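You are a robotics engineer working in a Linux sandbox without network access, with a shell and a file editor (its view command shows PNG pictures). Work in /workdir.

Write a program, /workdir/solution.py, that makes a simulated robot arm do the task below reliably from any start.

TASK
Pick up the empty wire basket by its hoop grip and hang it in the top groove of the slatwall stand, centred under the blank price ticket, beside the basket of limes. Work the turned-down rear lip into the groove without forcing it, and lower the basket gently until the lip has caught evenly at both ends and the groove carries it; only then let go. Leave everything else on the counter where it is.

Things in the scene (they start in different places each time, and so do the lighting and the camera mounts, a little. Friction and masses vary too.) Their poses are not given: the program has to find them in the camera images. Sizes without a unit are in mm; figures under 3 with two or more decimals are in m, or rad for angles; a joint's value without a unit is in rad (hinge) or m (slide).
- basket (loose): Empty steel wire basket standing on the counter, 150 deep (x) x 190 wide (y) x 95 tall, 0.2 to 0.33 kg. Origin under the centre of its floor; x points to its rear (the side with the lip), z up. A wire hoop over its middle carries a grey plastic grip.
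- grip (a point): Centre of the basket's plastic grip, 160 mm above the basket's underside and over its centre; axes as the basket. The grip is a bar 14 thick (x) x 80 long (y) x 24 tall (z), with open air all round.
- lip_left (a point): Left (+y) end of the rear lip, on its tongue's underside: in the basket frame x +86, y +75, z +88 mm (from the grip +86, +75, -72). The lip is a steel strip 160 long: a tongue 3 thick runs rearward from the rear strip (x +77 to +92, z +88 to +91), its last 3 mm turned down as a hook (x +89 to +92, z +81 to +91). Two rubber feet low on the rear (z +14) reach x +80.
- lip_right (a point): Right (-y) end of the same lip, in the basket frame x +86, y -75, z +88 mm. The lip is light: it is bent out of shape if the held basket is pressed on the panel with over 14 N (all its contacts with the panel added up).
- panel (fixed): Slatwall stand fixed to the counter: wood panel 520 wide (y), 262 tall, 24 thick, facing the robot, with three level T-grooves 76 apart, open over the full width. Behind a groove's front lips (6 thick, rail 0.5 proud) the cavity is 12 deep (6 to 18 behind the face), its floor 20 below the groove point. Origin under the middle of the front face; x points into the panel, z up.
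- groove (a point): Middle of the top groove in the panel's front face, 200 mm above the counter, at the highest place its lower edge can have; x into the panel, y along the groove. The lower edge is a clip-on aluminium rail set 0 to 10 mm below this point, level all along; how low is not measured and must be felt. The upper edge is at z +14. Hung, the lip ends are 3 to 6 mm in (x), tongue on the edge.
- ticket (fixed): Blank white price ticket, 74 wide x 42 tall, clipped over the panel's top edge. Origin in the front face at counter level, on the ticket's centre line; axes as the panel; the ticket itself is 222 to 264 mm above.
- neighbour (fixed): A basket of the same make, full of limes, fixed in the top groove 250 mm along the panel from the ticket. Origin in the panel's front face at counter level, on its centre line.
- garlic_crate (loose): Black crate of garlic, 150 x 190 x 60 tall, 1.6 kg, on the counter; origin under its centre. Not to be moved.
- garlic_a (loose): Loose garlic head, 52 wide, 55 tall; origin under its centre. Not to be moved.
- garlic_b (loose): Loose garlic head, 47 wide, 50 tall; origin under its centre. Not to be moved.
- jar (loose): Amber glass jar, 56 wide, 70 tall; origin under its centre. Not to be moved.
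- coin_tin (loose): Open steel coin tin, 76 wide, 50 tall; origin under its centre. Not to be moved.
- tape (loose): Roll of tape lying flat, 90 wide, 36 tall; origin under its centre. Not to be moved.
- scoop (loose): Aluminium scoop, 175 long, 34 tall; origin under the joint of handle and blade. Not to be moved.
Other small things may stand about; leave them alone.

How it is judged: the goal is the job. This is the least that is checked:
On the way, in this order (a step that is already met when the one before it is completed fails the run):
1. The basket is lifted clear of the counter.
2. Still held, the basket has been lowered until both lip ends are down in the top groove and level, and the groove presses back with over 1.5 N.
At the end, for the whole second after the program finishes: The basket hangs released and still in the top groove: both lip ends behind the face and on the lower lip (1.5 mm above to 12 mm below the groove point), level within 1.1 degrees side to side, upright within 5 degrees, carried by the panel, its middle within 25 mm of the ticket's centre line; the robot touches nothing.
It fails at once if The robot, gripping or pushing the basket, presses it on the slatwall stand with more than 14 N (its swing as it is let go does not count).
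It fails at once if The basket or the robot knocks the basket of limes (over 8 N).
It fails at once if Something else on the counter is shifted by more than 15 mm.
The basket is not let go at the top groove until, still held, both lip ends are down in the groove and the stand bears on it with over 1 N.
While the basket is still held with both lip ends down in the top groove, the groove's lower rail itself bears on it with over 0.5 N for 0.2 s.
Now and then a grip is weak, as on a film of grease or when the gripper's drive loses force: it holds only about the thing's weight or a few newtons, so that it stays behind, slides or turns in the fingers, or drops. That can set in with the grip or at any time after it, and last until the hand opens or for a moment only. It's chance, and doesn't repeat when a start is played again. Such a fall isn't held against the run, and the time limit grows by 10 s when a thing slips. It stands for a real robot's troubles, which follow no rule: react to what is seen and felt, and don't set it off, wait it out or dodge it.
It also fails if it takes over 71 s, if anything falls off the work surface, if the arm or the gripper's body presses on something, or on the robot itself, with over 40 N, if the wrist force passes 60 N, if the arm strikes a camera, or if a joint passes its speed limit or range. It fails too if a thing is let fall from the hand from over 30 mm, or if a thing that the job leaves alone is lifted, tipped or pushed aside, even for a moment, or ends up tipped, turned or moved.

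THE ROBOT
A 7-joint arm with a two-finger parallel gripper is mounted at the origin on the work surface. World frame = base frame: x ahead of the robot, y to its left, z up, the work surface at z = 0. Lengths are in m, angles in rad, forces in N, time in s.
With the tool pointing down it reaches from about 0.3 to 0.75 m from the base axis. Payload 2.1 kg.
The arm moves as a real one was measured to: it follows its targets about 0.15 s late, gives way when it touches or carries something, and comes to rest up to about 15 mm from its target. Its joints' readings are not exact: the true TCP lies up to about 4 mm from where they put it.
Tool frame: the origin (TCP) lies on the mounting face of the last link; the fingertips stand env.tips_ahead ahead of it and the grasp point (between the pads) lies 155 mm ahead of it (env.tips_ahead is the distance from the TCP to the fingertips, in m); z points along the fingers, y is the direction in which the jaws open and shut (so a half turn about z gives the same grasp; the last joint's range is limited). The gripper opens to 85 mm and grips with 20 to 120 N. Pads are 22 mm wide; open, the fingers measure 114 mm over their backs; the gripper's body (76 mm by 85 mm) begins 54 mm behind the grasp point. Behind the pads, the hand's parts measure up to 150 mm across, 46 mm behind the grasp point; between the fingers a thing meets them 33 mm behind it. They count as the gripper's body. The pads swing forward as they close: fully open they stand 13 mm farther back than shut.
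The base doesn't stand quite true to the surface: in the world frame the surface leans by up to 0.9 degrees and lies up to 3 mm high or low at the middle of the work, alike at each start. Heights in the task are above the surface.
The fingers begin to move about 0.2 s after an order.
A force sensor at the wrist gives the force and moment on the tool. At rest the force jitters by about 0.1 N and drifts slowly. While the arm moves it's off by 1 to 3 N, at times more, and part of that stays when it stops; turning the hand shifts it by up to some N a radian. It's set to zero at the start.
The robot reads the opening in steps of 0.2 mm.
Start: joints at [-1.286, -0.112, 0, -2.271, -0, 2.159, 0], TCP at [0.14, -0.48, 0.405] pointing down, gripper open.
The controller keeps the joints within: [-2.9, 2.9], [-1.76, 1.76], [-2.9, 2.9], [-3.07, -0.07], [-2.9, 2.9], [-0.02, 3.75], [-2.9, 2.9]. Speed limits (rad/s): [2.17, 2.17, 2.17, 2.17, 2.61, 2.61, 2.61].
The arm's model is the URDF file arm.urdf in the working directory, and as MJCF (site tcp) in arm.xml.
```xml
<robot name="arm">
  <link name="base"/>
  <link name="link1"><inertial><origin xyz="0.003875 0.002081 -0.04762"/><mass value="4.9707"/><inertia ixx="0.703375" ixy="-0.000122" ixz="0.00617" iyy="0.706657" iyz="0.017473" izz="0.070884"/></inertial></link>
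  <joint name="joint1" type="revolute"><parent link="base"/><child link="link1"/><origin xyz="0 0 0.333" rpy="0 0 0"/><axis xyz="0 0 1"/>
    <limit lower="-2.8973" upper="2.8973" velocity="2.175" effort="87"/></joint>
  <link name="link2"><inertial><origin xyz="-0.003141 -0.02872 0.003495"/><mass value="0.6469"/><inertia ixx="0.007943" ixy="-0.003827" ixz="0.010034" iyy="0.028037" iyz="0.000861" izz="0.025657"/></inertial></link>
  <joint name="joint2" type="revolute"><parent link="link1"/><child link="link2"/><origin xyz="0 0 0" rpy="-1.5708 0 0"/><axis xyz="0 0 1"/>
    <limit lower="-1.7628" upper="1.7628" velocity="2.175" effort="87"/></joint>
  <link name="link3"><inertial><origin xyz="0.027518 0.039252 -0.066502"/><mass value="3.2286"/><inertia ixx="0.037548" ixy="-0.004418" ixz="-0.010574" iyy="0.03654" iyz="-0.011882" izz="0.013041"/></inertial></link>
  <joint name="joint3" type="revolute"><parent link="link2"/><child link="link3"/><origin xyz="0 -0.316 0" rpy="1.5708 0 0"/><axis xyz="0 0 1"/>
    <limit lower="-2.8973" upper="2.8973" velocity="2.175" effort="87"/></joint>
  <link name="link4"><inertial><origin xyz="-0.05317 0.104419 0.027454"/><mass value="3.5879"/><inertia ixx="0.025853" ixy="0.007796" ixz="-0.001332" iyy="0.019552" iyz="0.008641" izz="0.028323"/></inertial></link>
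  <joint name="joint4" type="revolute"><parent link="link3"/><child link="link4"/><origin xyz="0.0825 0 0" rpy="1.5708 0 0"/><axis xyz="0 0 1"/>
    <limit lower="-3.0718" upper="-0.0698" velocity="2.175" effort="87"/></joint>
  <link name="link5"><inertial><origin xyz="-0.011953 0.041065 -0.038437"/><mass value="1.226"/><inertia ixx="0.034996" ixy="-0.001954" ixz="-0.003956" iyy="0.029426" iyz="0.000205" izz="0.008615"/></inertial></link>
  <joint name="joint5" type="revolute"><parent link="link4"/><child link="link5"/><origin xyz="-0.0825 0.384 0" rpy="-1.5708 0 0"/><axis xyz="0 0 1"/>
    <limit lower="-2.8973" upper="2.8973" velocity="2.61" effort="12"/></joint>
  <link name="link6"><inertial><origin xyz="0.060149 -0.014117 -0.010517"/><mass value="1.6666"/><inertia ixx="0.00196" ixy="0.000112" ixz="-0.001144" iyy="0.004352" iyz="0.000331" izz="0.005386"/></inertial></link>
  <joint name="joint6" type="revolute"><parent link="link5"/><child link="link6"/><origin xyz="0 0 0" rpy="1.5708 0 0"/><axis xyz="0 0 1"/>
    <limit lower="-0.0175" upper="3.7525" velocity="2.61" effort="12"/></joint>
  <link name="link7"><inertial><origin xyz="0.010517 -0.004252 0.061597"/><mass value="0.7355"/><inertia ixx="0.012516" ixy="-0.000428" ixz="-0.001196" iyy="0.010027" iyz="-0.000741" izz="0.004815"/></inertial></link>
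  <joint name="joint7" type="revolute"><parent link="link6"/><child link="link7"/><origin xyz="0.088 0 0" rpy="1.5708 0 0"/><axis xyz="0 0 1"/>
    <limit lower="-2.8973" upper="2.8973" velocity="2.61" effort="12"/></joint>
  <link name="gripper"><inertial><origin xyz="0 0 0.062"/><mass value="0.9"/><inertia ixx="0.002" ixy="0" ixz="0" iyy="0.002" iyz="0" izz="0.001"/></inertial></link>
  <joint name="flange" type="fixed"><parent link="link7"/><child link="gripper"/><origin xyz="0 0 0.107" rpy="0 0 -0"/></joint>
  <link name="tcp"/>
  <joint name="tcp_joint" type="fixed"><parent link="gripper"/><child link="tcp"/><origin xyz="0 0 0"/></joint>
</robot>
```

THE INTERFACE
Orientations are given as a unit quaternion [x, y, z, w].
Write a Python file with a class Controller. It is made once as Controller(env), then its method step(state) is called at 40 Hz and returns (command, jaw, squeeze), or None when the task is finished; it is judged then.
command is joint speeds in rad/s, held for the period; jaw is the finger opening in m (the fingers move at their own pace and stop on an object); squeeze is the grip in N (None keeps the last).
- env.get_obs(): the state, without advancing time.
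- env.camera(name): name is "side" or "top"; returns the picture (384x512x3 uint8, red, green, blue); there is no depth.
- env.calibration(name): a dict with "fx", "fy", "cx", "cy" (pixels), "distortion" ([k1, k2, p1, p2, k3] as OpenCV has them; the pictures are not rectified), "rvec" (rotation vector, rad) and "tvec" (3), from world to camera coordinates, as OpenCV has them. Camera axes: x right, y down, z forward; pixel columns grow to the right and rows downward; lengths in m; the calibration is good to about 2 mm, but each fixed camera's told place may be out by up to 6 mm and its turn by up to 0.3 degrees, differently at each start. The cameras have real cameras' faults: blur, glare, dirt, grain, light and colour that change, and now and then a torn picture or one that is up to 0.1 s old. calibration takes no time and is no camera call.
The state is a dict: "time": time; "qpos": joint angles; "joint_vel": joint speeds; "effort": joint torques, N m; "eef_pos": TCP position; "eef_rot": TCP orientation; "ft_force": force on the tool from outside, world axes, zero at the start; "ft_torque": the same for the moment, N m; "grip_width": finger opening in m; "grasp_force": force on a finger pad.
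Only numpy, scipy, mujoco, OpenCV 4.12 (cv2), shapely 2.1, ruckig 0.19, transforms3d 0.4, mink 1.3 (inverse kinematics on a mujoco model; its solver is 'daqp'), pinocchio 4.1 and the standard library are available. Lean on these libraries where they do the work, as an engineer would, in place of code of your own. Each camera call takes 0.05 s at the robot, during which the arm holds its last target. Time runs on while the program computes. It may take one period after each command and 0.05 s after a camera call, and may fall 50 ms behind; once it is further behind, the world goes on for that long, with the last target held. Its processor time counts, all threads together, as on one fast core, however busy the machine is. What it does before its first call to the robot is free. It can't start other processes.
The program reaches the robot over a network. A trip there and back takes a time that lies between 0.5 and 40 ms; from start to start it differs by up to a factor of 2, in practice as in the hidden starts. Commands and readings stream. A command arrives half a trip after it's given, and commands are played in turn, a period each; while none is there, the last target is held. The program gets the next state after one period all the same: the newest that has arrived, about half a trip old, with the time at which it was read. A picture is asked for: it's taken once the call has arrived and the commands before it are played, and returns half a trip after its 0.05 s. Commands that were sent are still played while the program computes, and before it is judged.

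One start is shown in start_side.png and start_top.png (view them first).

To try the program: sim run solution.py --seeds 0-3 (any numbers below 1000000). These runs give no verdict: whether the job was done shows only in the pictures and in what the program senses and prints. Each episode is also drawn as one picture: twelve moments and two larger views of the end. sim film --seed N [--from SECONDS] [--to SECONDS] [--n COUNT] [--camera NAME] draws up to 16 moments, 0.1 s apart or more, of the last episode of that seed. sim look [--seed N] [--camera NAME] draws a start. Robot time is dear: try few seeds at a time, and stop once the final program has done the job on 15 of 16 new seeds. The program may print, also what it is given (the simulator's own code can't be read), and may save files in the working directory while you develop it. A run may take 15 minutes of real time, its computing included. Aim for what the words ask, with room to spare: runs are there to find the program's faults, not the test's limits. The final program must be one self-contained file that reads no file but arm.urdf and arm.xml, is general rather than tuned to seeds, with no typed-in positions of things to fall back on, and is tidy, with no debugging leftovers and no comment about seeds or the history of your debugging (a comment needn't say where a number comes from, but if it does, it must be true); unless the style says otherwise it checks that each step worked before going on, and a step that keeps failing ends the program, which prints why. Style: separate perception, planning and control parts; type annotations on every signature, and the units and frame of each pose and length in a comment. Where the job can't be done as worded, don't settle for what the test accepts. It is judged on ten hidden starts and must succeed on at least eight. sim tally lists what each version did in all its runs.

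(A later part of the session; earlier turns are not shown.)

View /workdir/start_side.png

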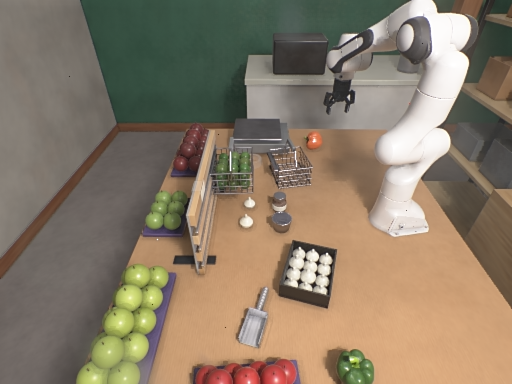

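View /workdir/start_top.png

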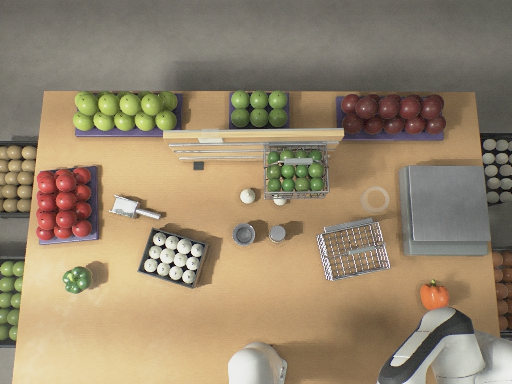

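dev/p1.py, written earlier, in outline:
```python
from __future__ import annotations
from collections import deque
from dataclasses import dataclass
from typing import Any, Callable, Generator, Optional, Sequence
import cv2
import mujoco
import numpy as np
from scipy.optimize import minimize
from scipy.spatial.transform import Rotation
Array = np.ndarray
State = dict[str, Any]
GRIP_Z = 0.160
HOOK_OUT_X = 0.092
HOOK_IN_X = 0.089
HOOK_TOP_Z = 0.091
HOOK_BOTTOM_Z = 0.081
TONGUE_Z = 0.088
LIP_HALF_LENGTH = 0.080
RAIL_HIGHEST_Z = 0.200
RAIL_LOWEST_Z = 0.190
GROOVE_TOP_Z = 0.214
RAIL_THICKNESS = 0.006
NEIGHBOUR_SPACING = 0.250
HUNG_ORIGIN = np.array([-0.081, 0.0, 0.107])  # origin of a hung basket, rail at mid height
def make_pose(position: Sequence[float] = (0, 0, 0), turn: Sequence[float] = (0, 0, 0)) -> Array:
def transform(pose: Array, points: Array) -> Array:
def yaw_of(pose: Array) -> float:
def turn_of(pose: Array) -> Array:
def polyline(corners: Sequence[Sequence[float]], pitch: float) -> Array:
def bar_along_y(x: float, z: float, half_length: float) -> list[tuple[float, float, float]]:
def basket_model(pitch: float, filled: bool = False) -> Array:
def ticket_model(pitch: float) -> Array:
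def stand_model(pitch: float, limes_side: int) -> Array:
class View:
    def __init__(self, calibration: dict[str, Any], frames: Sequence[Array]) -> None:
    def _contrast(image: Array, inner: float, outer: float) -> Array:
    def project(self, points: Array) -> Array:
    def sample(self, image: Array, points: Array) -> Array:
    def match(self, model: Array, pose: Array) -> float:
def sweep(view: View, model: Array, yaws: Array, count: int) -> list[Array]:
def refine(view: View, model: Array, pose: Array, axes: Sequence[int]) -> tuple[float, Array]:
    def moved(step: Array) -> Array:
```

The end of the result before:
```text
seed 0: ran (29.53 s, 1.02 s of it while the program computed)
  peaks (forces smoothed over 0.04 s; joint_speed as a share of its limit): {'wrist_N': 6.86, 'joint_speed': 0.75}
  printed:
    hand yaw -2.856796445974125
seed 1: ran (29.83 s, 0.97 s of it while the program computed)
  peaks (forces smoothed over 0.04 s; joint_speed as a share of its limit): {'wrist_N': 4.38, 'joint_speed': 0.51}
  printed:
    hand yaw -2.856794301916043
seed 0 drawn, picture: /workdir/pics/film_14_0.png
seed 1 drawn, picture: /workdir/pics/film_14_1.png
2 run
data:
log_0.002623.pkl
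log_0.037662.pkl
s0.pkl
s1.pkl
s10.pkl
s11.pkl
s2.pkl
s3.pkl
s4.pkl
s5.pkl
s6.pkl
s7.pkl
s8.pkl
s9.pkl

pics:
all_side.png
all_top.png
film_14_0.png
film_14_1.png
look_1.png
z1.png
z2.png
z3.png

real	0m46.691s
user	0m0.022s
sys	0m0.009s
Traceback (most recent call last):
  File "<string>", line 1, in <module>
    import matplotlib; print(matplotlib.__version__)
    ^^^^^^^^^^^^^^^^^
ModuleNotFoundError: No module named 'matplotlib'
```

```bash
cd /workdir; cat > dev/plot.py <<'E'
import numpy as np,cv2
COL=[(0,0,220),(0,150,0),(220,0,0),(0,160,200),(200,0,200),(160,160,0),(0,0,0)]
def plot(fn,t,panels,tags,W=1600,h=210):
    img=np.full((h*len(panels)+20,W,3),255,np.uint8);X=70+(t-t[0])/(t[-1]-t[0])*(W-80)
    for k,(name,Y) in enumerate(panels):
        Y=np.asarray(Y,float).reshape(len(t),-1);lo,hi=Y.min(),Y.max()+1e-9;m=lambda y:k*h+h-8-(y-lo)/(hi-lo)*(h-25)
        stp=10**np.floor(np.log10((hi-lo)/2.5));stp*=[1,2,5][int(np.searchsorted([9,18],(hi-lo)/stp))]
        for g in np.arange(np.ceil(lo/stp),hi/stp)*stp:
            cv2.line(img,(70,int(m(g))),(W,int(m(g))),(220,220,220));cv2.putText(img,'%g'%round(g,5),(5,int(m(g))+4),0,.4,0)
        for j in range(Y.shape[1]):cv2.polylines(img,[np.c_[X,m(Y[:,j])].astype(np.int32)],False,COL[j%7],1,cv2.LINE_AA)
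        cv2.putText(img,name,(80,k*h+14),0,.5,0)
    n=0
    for i in range(len(t)):
        if i==0 or tags[i]!=tags[i-1]:
            n+=1;cv2.line(img,(int(X[i]),0),(int(X[i]),len(img)),(170,170,170));cv2.putText(img,'%s %.1f'%(tags[i],t[i]),(int(X[i]),len(img)-4-12*(n%3)),0,.4,0)
    cv2.imwrite(fn,img)
E
cat > dev/pl1.py <<'E'
import sys,pickle;sys.path.insert(0,'dev')
from p1 import *;from plot import plot
for k,f in enumerate(('002623','037662')):
    L,P,S,B=pickle.load(open(f'data/log_0.{f}.pkl','rb'));g=lambda n:np.array([l[n] for l in L]);t=g('time');R=S[:3,:3]
    e=(g('H')[:,:3,3]-g('T')[:,:3,3])@R*1e3
    er=np.degrees([turn_of(l['H'][:3,:3]@l['T'][:3,:3].T) for l in L])@R
    plot(f'pics/z{k+1}.png',t,[('err mm',np.clip(e,-10,10)),('rot err',np.clip(er,-2,2)),('qc-q mrad',np.clip((g('qc')-g('qpos'))*1e3,-40,40)),('F',g('ft_force')@R),('M',g('ft_torque')@R),('grip',np.c_[g('grip_width')*1e3,g('grasp_force')])],g('tag'))
E
python3 dev/pl1.py
```

View /workdir/pics/film_14_0.png

View /workdir/pics/z1.png

View /workdir/pics/z2.png

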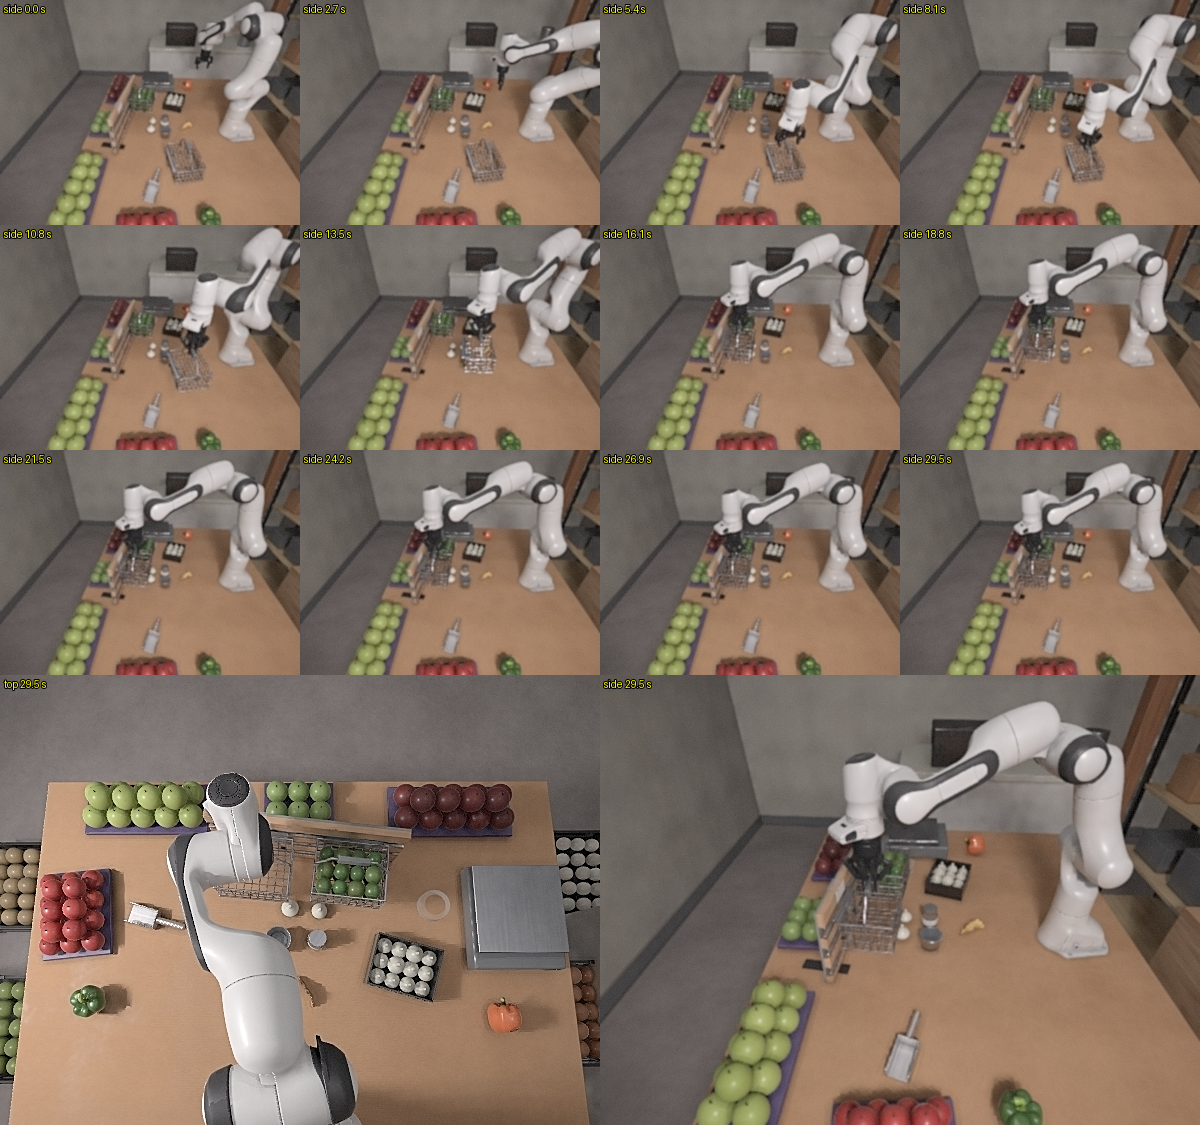

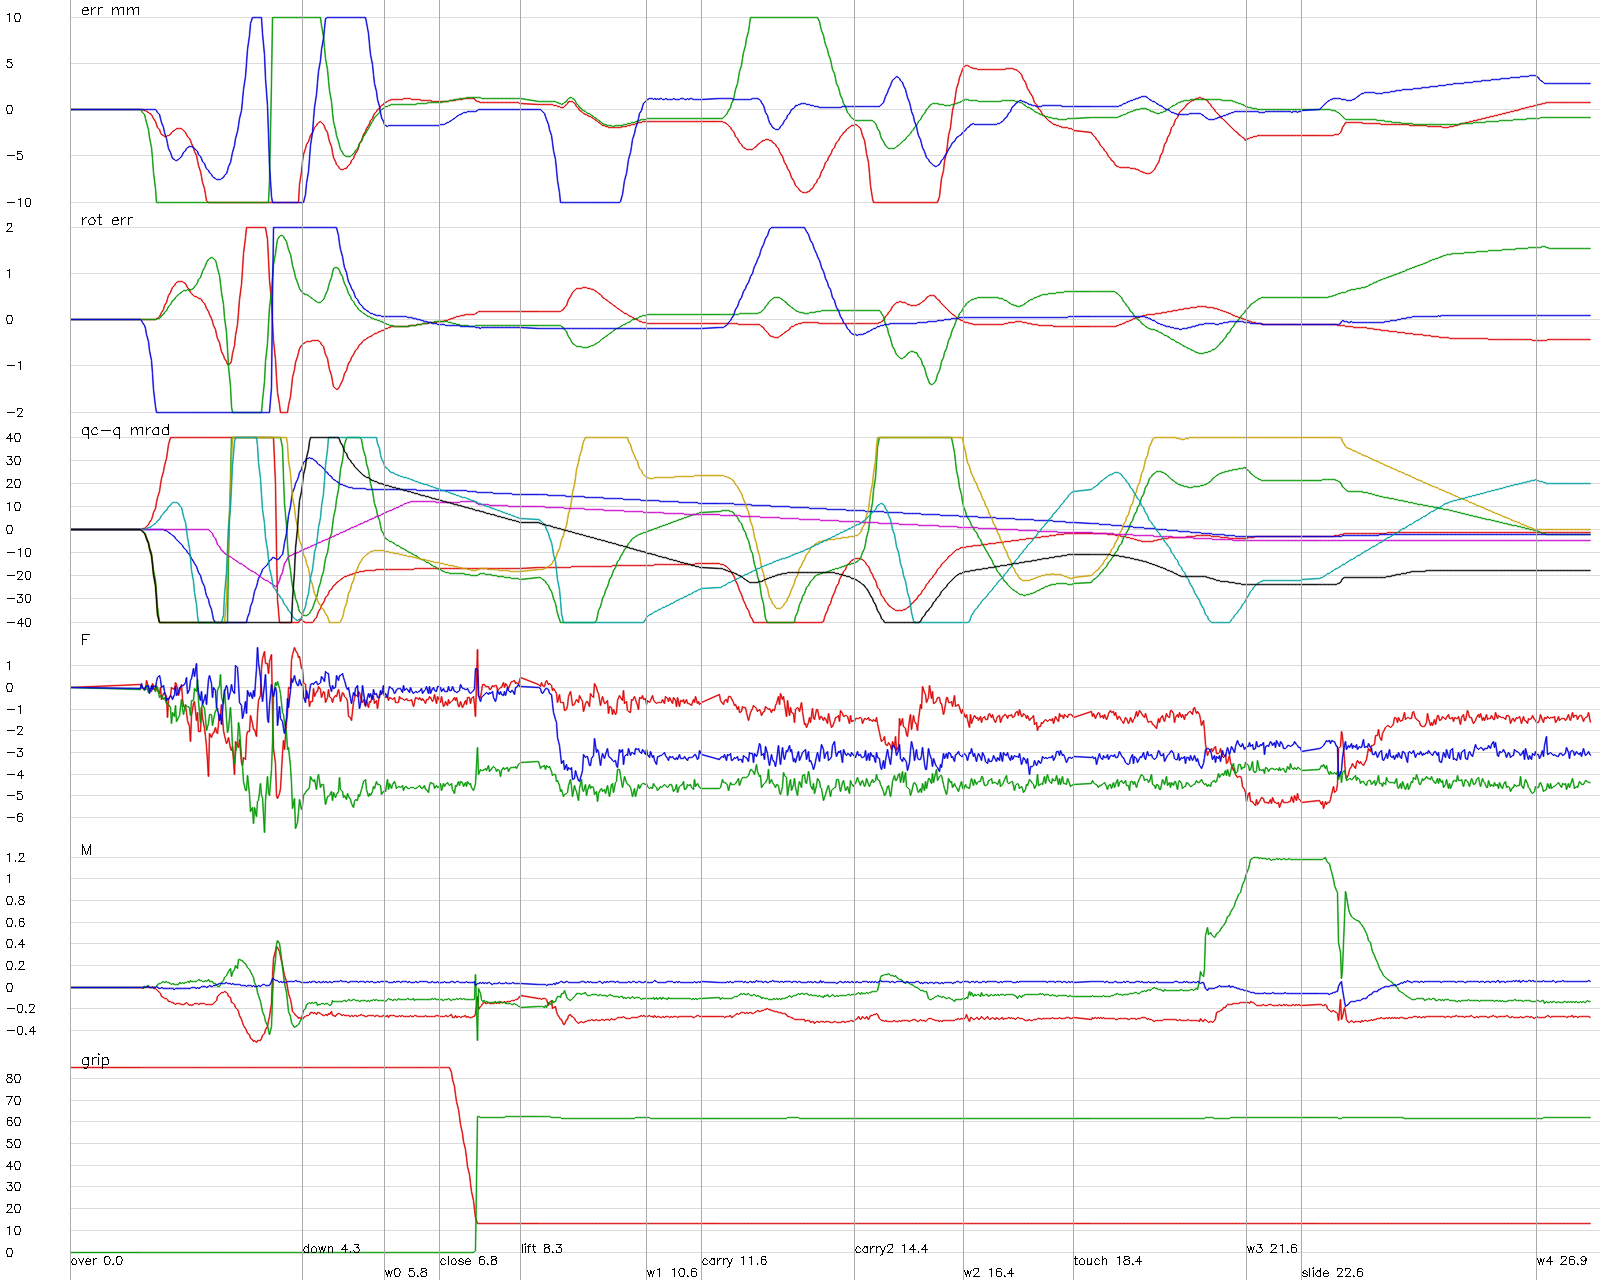

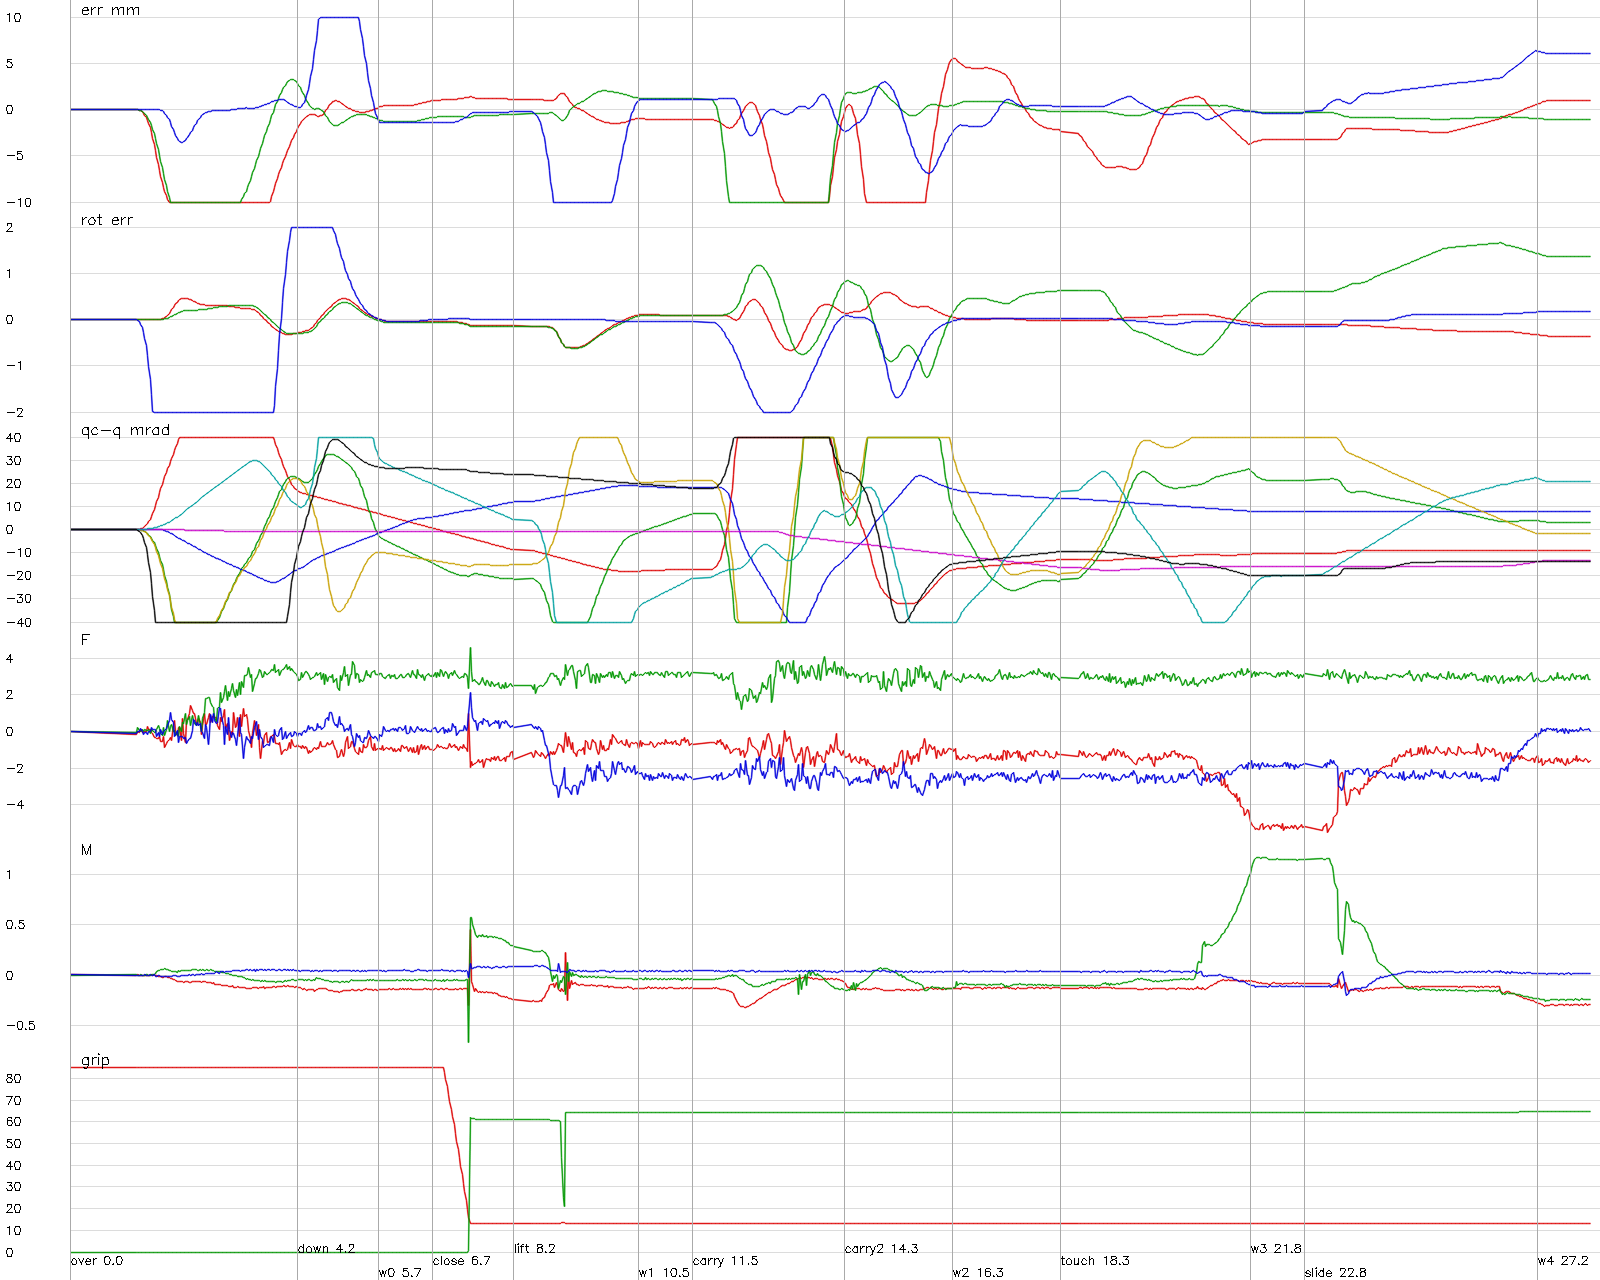

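```bash
cd /workdir; cat > dev/id.py <<'E'
import sys,pickle;sys.path.insert(0,'dev')
from p1 import *;from plot import plot
np.set_printoptions(precision=3,suppress=True,linewidth=170)
m=mujoco.MjModel.from_xml_path('arm.xml');d=mujoco.MjData(m)
A=[]
for k,f in enumerate(('002623','037662')):
    L,P,S,B=pickle.load(open(f'data/log_0.{f}.pkl','rb'));g=lambda n:np.array([l[n] for l in L]);t=g('time')
    q=g('qpos');v=g('joint_vel');qc=g('qc');G=[];JJ=[]
    from scipy.signal import savgol_filter as sg
    a=sg(q,7,3,deriv=2,delta=.025,axis=0);v2=sg(q,5,3,deriv=1,delta=.025,axis=0);ID=[]
    for i in range(len(q)):
        d.qpos[:]=q[i];d.qvel[:]=0;d.qacc[:]=0;mujoco.mj_inverse(m,d);G.append(d.qfrc_inverse.copy())
        d.qvel[:]=v2[i];d.qacc[:]=a[i];mujoco.mj_inverse(m,d);ID.append(d.qfrc_inverse-G[-1])
        J=np.zeros((6,7));mujoco.mj_jacSite(m,d,J[:3],J[3:],0);JJ.append(J)
    E=g('effort')-G;ID=np.array(ID);JJ=np.array(JJ)
    print('dt',np.unique(np.round(np.diff(t),4),return_counts=True), 'q noise',np.diff(q[-20:],axis=0).std(0)*1e3)
    if k==0: plot('pics/z1.png',t,[('j%d eff-g, 50(qc-q), 10v'%(j+1),np.clip(np.c_[E[:,j],50*(qc-q)[:,j],20*v2[:,j]],-6,6)) for j in range(7)],g('tag'),h=190)
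    for dl in range(0,5):
        e=np.roll(qc,dl,0)-q
        cols=[]
        for j in range(7):
            for x in(e,-v2,np.ones_like(e)):
                c=np.zeros_like(e);c[:,j]=x[:,j];cols.append(c)
        for sl in(slice(0,3),slice(3,6)):
            for x in(e,-v2): cols.append(np.einsum('nij,nik,nk->nj',JJ[:,sl],JJ[:,sl],x))
        X=np.stack([c[6:].ravel() for c in cols],1);w,r=np.linalg.lstsq(X,E[6:].ravel())[:2]
        print(dl,np.sqrt(r/len(X)),w[0:21:3],w[1:21:3],w[21:])
E
python3 dev/id.py
```

View /workdir/pics/z1.png

```text
dt (array([0.025, 0.325, 0.333, 0.333, 1.283]), array([1009,    1,    2,    1,    1])) q noise [0.002 0.001 0.002 0.002 0.002 0.002 0.001]
0 [0.474] [-8.455 18.136 64.639 27.833 44.525 17.742  7.565] [-0.414  4.814  5.975  7.69   0.151  1.918  0.837] [353.639  30.788  12.681   3.043]
1 [0.389] [-6.331 19.268 62.58  30.104 41.021 18.668  7.83 ] [0.135 5.073 5.253 7.743 1.146 1.826 0.847] [446.336  36.64   15.19    3.181]
2 [0.283] [ 2.045 20.937 58.689 30.67  37.067 19.648  7.712] [1.432 5.42  4.332 7.319 2.17  1.701 0.769] [554.689  40.748  17.41    3.141]
3 [0.156] [20.336 23.824 52.356 28.887 33.7   21.228  7.723] [3.43  5.882 3.347 6.406 2.977 1.631 0.692] [669.173  41.266  18.355   2.815]
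4 [0.06] [47.059 28.556 43.673 25.122 32.14  23.807  8.636] [5.24  6.382 2.551 5.198 3.037 1.62  0.704] [769.594  36.249  17.112   2.201]
dt (array([0.025, 0.333, 0.333, 0.342, 0.342, 1.233]), array([1022,    1,    1,    1,    1,    1])) q noise [0.001 0.002 0.001 0.001 0.001 0.001 0.001]
0 [0.279] [33.044 21.215 49.378 31.616 59.429 25.154 17.593] [  7.229   4.623  12.246   8.279 -17.293   3.615   3.718] [490.171  67.557   3.177   0.676]
1 [0.212] [38.196 22.733 48.554 30.861 52.27  25.338 15.952] [  7.295   5.098  11.122   7.707 -12.567   3.268   2.956] [573.875  67.24    6.591   1.292]
2 [0.144] [41.245 24.872 48.283 29.15  45.109 25.357 13.853] [ 6.797  5.667  9.023  6.946 -7.781  2.843  2.186] [655.13   62.143   9.981   1.736]
3 [0.082] [41.764 27.681 48.574 26.971 39.337 25.419 11.911] [ 5.832  6.212  6.136  6.115 -3.953  2.367  1.539] [723.15   51.633  12.688   1.906]
4 [0.058] [40.3   30.767 49.172 24.798 35.743 25.625 10.537] [ 4.629  6.552  2.999  5.29  -1.708  1.85   1.06 ] [771.439  36.507  14.358   1.805]
```

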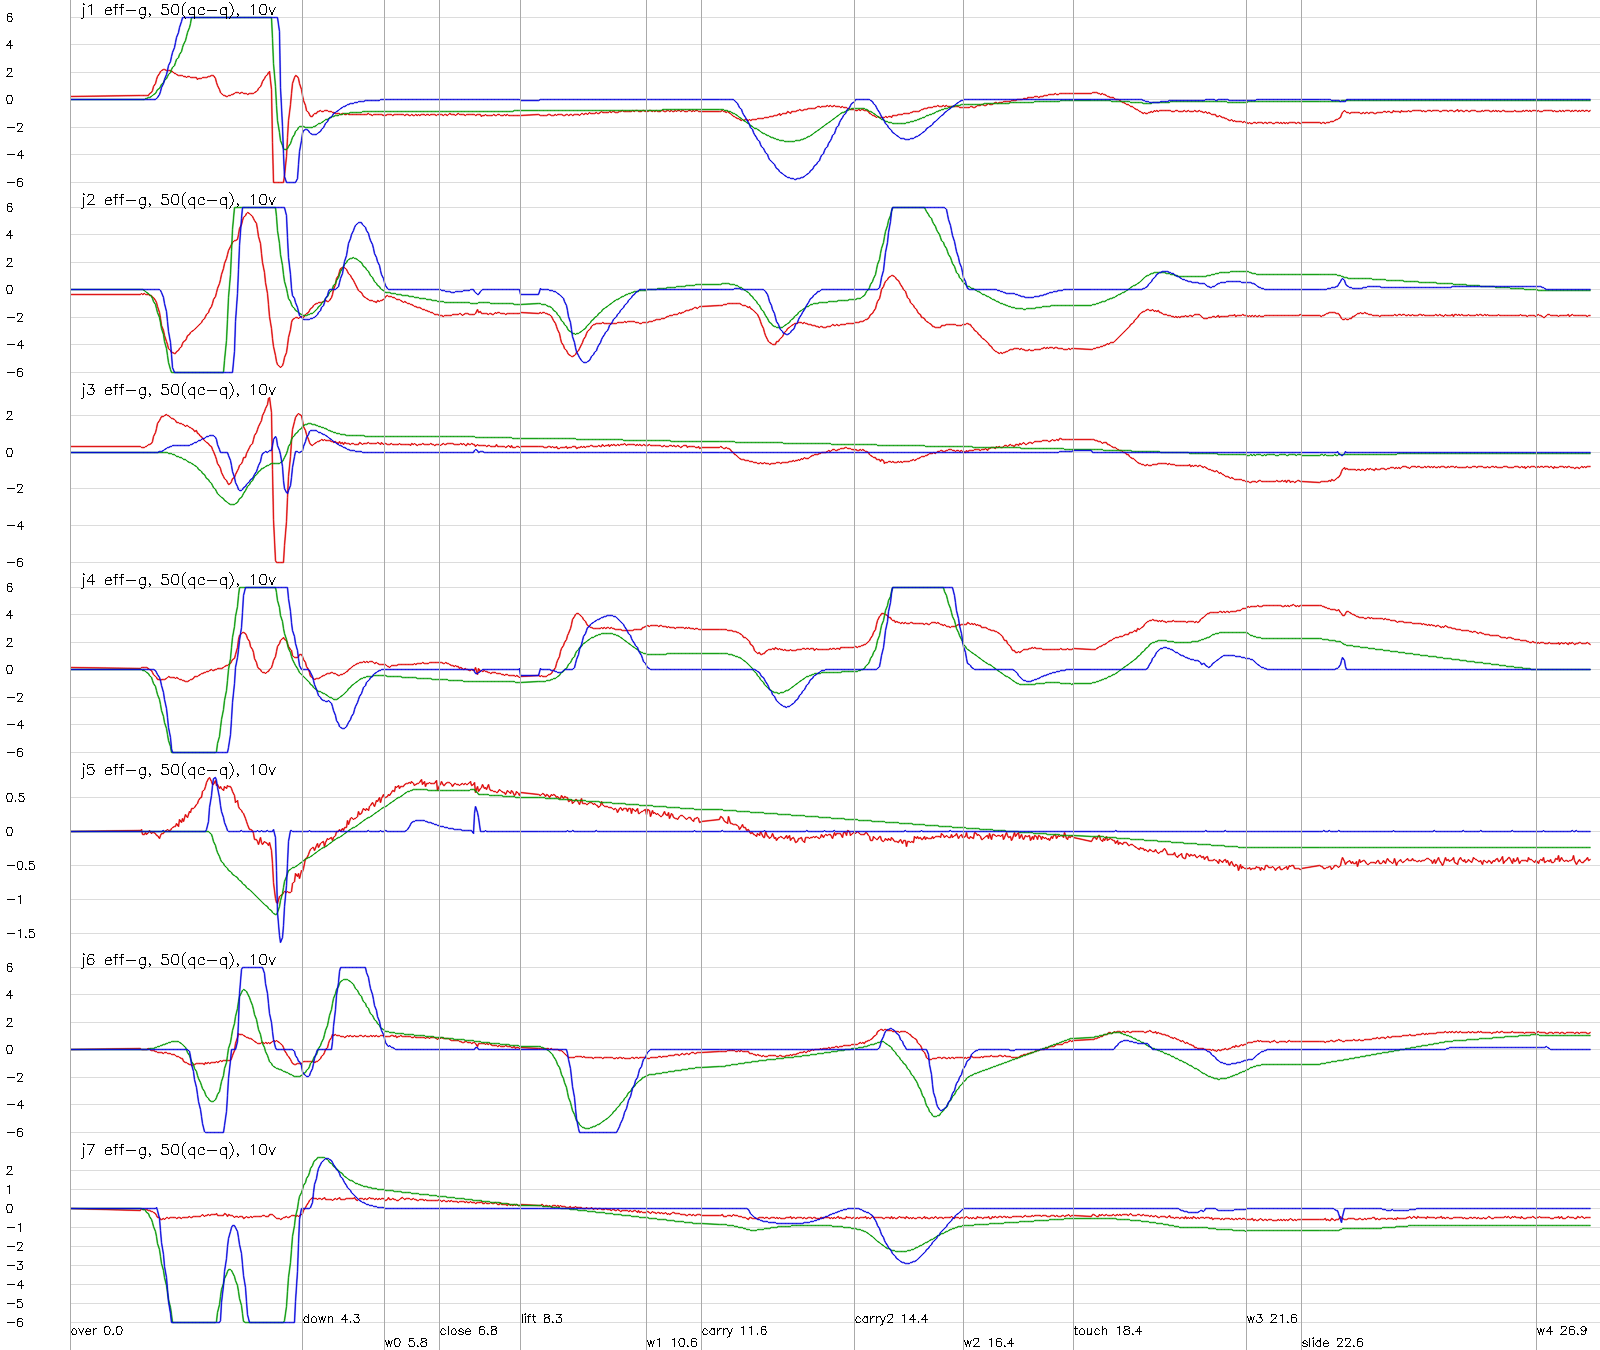

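```bash
cd /workdir; cat > dev/id2.py <<'E'
import sys,pickle;sys.path.insert(0,'dev')
from p1 import *;from plot import plot
from scipy.signal import savgol_filter as sg
np.set_printoptions(precision=3,suppress=True,linewidth=170)
m=mujoco.MjModel.from_xml_path('arm.xml');d=mujoco.MjData(m)
rows=[]
for k,f in enumerate(('002623','037662')):
    L,P,S,B=pickle.load(open(f'data/log_0.{f}.pkl','rb'));g=lambda n:np.array([l[n] for l in L]);t=g('time');tag=g('tag')
    q=g('qpos');a=sg(q,7,3,deriv=2,delta=.025,axis=0);v=sg(q,5,3,deriv=1,delta=.025,axis=0);R=[];G=[]
    W=(3.1,2.45)[k]
    for i in range(len(q)):
        d.qpos[:]=q[i];d.qvel[:]=v[i];d.qacc[:]=a[i];mujoco.mj_inverse(m,d)
        J=np.zeros((6,7));mujoco.mj_jacSite(m,d,J[:3],J[3:],0)
        R.append(L[i]['effort']-d.qfrc_inverse-(J[2]*W if t[i]>8.5 else 0));G.append(d.qfrc_inverse.copy())
    R=np.array(R);G=np.array(G);ok=((t>1.5)&(t<6.8))|((t>9.2)&(t<20.5))|((t>24.5)&(t<26))
    for j in range(7):
        s=ok&(abs(v[:,j])>.008)&(abs(a[:,j])<2)
        if s.sum()<10:continue
        X=np.c_[np.sign(v[s,j]),np.ones(s.sum()),v[s,j]];w=np.linalg.lstsq(X,R[s,j])[0]
        X2=np.c_[X,np.sign(v[s,j])*abs(G[s,j])];w2=np.linalg.lstsq(X2,R[s,j])[0]
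        e=s&(t>16.4)
        print(k,j,w,np.std(R[s,j]-X@w).round(3),w2,np.std(R[s,j]-X2@w2).round(3),'at panel',[np.round(R[e&(sg_*v[:,j]>0),j].mean(),2) if (e&(sg_*v[:,j]>0)).any() else None for sg_ in(1,-1)])
    r=[]
    for n,pn in(('side','lift'),('top','lift'),('side','pre'),('top','pre'),('side','slid')):
        p=P[pn];V=View(p['cal'][n],p['im'][n]);Bp=p['H']@make_pose((0,0,-.16));x,y=(V.project(transform(Bp,np.array([0,0,.1])))-(50,65)).astype(int)
        im=cv2.resize(np.median(p['im'][n],0).astype(np.uint8)[y:y+130,x:x+100,::-1],None,fx=4,fy=4,interpolation=cv2.INTER_CUBIC)
        sc,Bf=refine(V,basket_model(.004),Bp,(0,1));print(n,pn,round(sc,2),(np.linalg.inv(Bp)@Bf)[:3,3]*1e3)
        for u in V.project(transform(Bf,basket_model(.004))): cv2.circle(im,tuple(np.round((u-(x,y)+.5)*4-.5).astype(int)),0,(0,0,255),-1)
        r.append(im)
    rows.append(np.hstack(r))
cv2.imwrite('pics/z1.png',np.vstack(rows))
E
python3 dev/id2.py
```

View /workdir/pics/z1.png

```text
0 0 [ 1.043  0.046 -0.491] 0.12 [ 1.057  0.052 -0.496 -0.023] 0.119 at panel [None, np.float64(-0.86)]
0 1 [ 1.034 -0.818 -0.079] 0.286 [ 0.427 -0.892  0.248  0.019] 0.255 at panel [np.float64(0.11), np.float64(-2.47)]
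0 2 [ 0.905 -0.18  -2.609] 0.238 [ 1.013 -0.22  -3.255 -0.061] 0.222 at panel [None, None]
0 3 [ 0.967  0.937 -0.073] 0.11 [-0.28   0.93  -0.036  0.055] 0.101 at panel [np.float64(2.02), np.float64(0.0)]
0 4 [ 0.801 -0.106 -0.035] 0.029 [ 0.832 -0.104  0.015 -0.058] 0.028 at panel [None, None]
0 5 [ 0.939  0.038 -0.131] 0.055 [ 0.667  0.037 -0.148  0.116] 0.054 at panel [np.float64(1.01), np.float64(-0.83)]
0 6 [ 0.502  0.004 -0.112] 0.041 [ 0.507  0.003 -0.076 -1.008] 0.039 at panel [None, np.float64(-0.48)]
side lift 0.65 [-1.226  2.482  0.   ]
top lift 0.54 [ 4.365 -0.725 -0.   ]
side pre 0.59 [-5.617  8.041  0.   ]
top pre 0.47 [2.452 1.559 0.   ]
side slid 0.54 [-6.171  7.39   0.   ]
1 0 [ 1.013  0.084 -0.628] 0.11 [ 1.081  0.119 -0.657 -0.188] 0.099 at panel [None, None]
1 1 [ 1.085 -0.964 -0.001] 0.226 [ 0.879 -0.976  0.156  0.007] 0.219 at panel [np.float64(0.1), np.float64(-2.38)]
1 2 [0.633 0.101 5.793] 0.181 [0.502 0.212 2.077 0.42 ] 0.151 at panel [None, None]
1 3 [ 1.032  1.031 -0.277] 0.119 [ 0.234  1.024 -0.298  0.036] 0.117 at panel [np.float64(2.06), np.float64(0.06)]
1 5 [0.896 0.184 0.052] 0.06 [ 1.616  0.19   0.063 -0.308] 0.058 at panel [np.float64(1.06), np.float64(-0.78)]
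1 6 [ 0.504  0.013 -0.061] 0.031 [ 0.509  0.011 -0.059 -0.405] 0.031 at panel [None, None]
side lift 0.34 [ 4.157 -4.621  0.   ]
top lift 0.16 [-4.215  4.316  0.   ]
side pre 0.67 [-1.306 -2.699  0.   ]
top pre 0.47 [-4.595  2.549  0.   ]
side slid 0.64 [-1.17 -3.31  0.  ]
```

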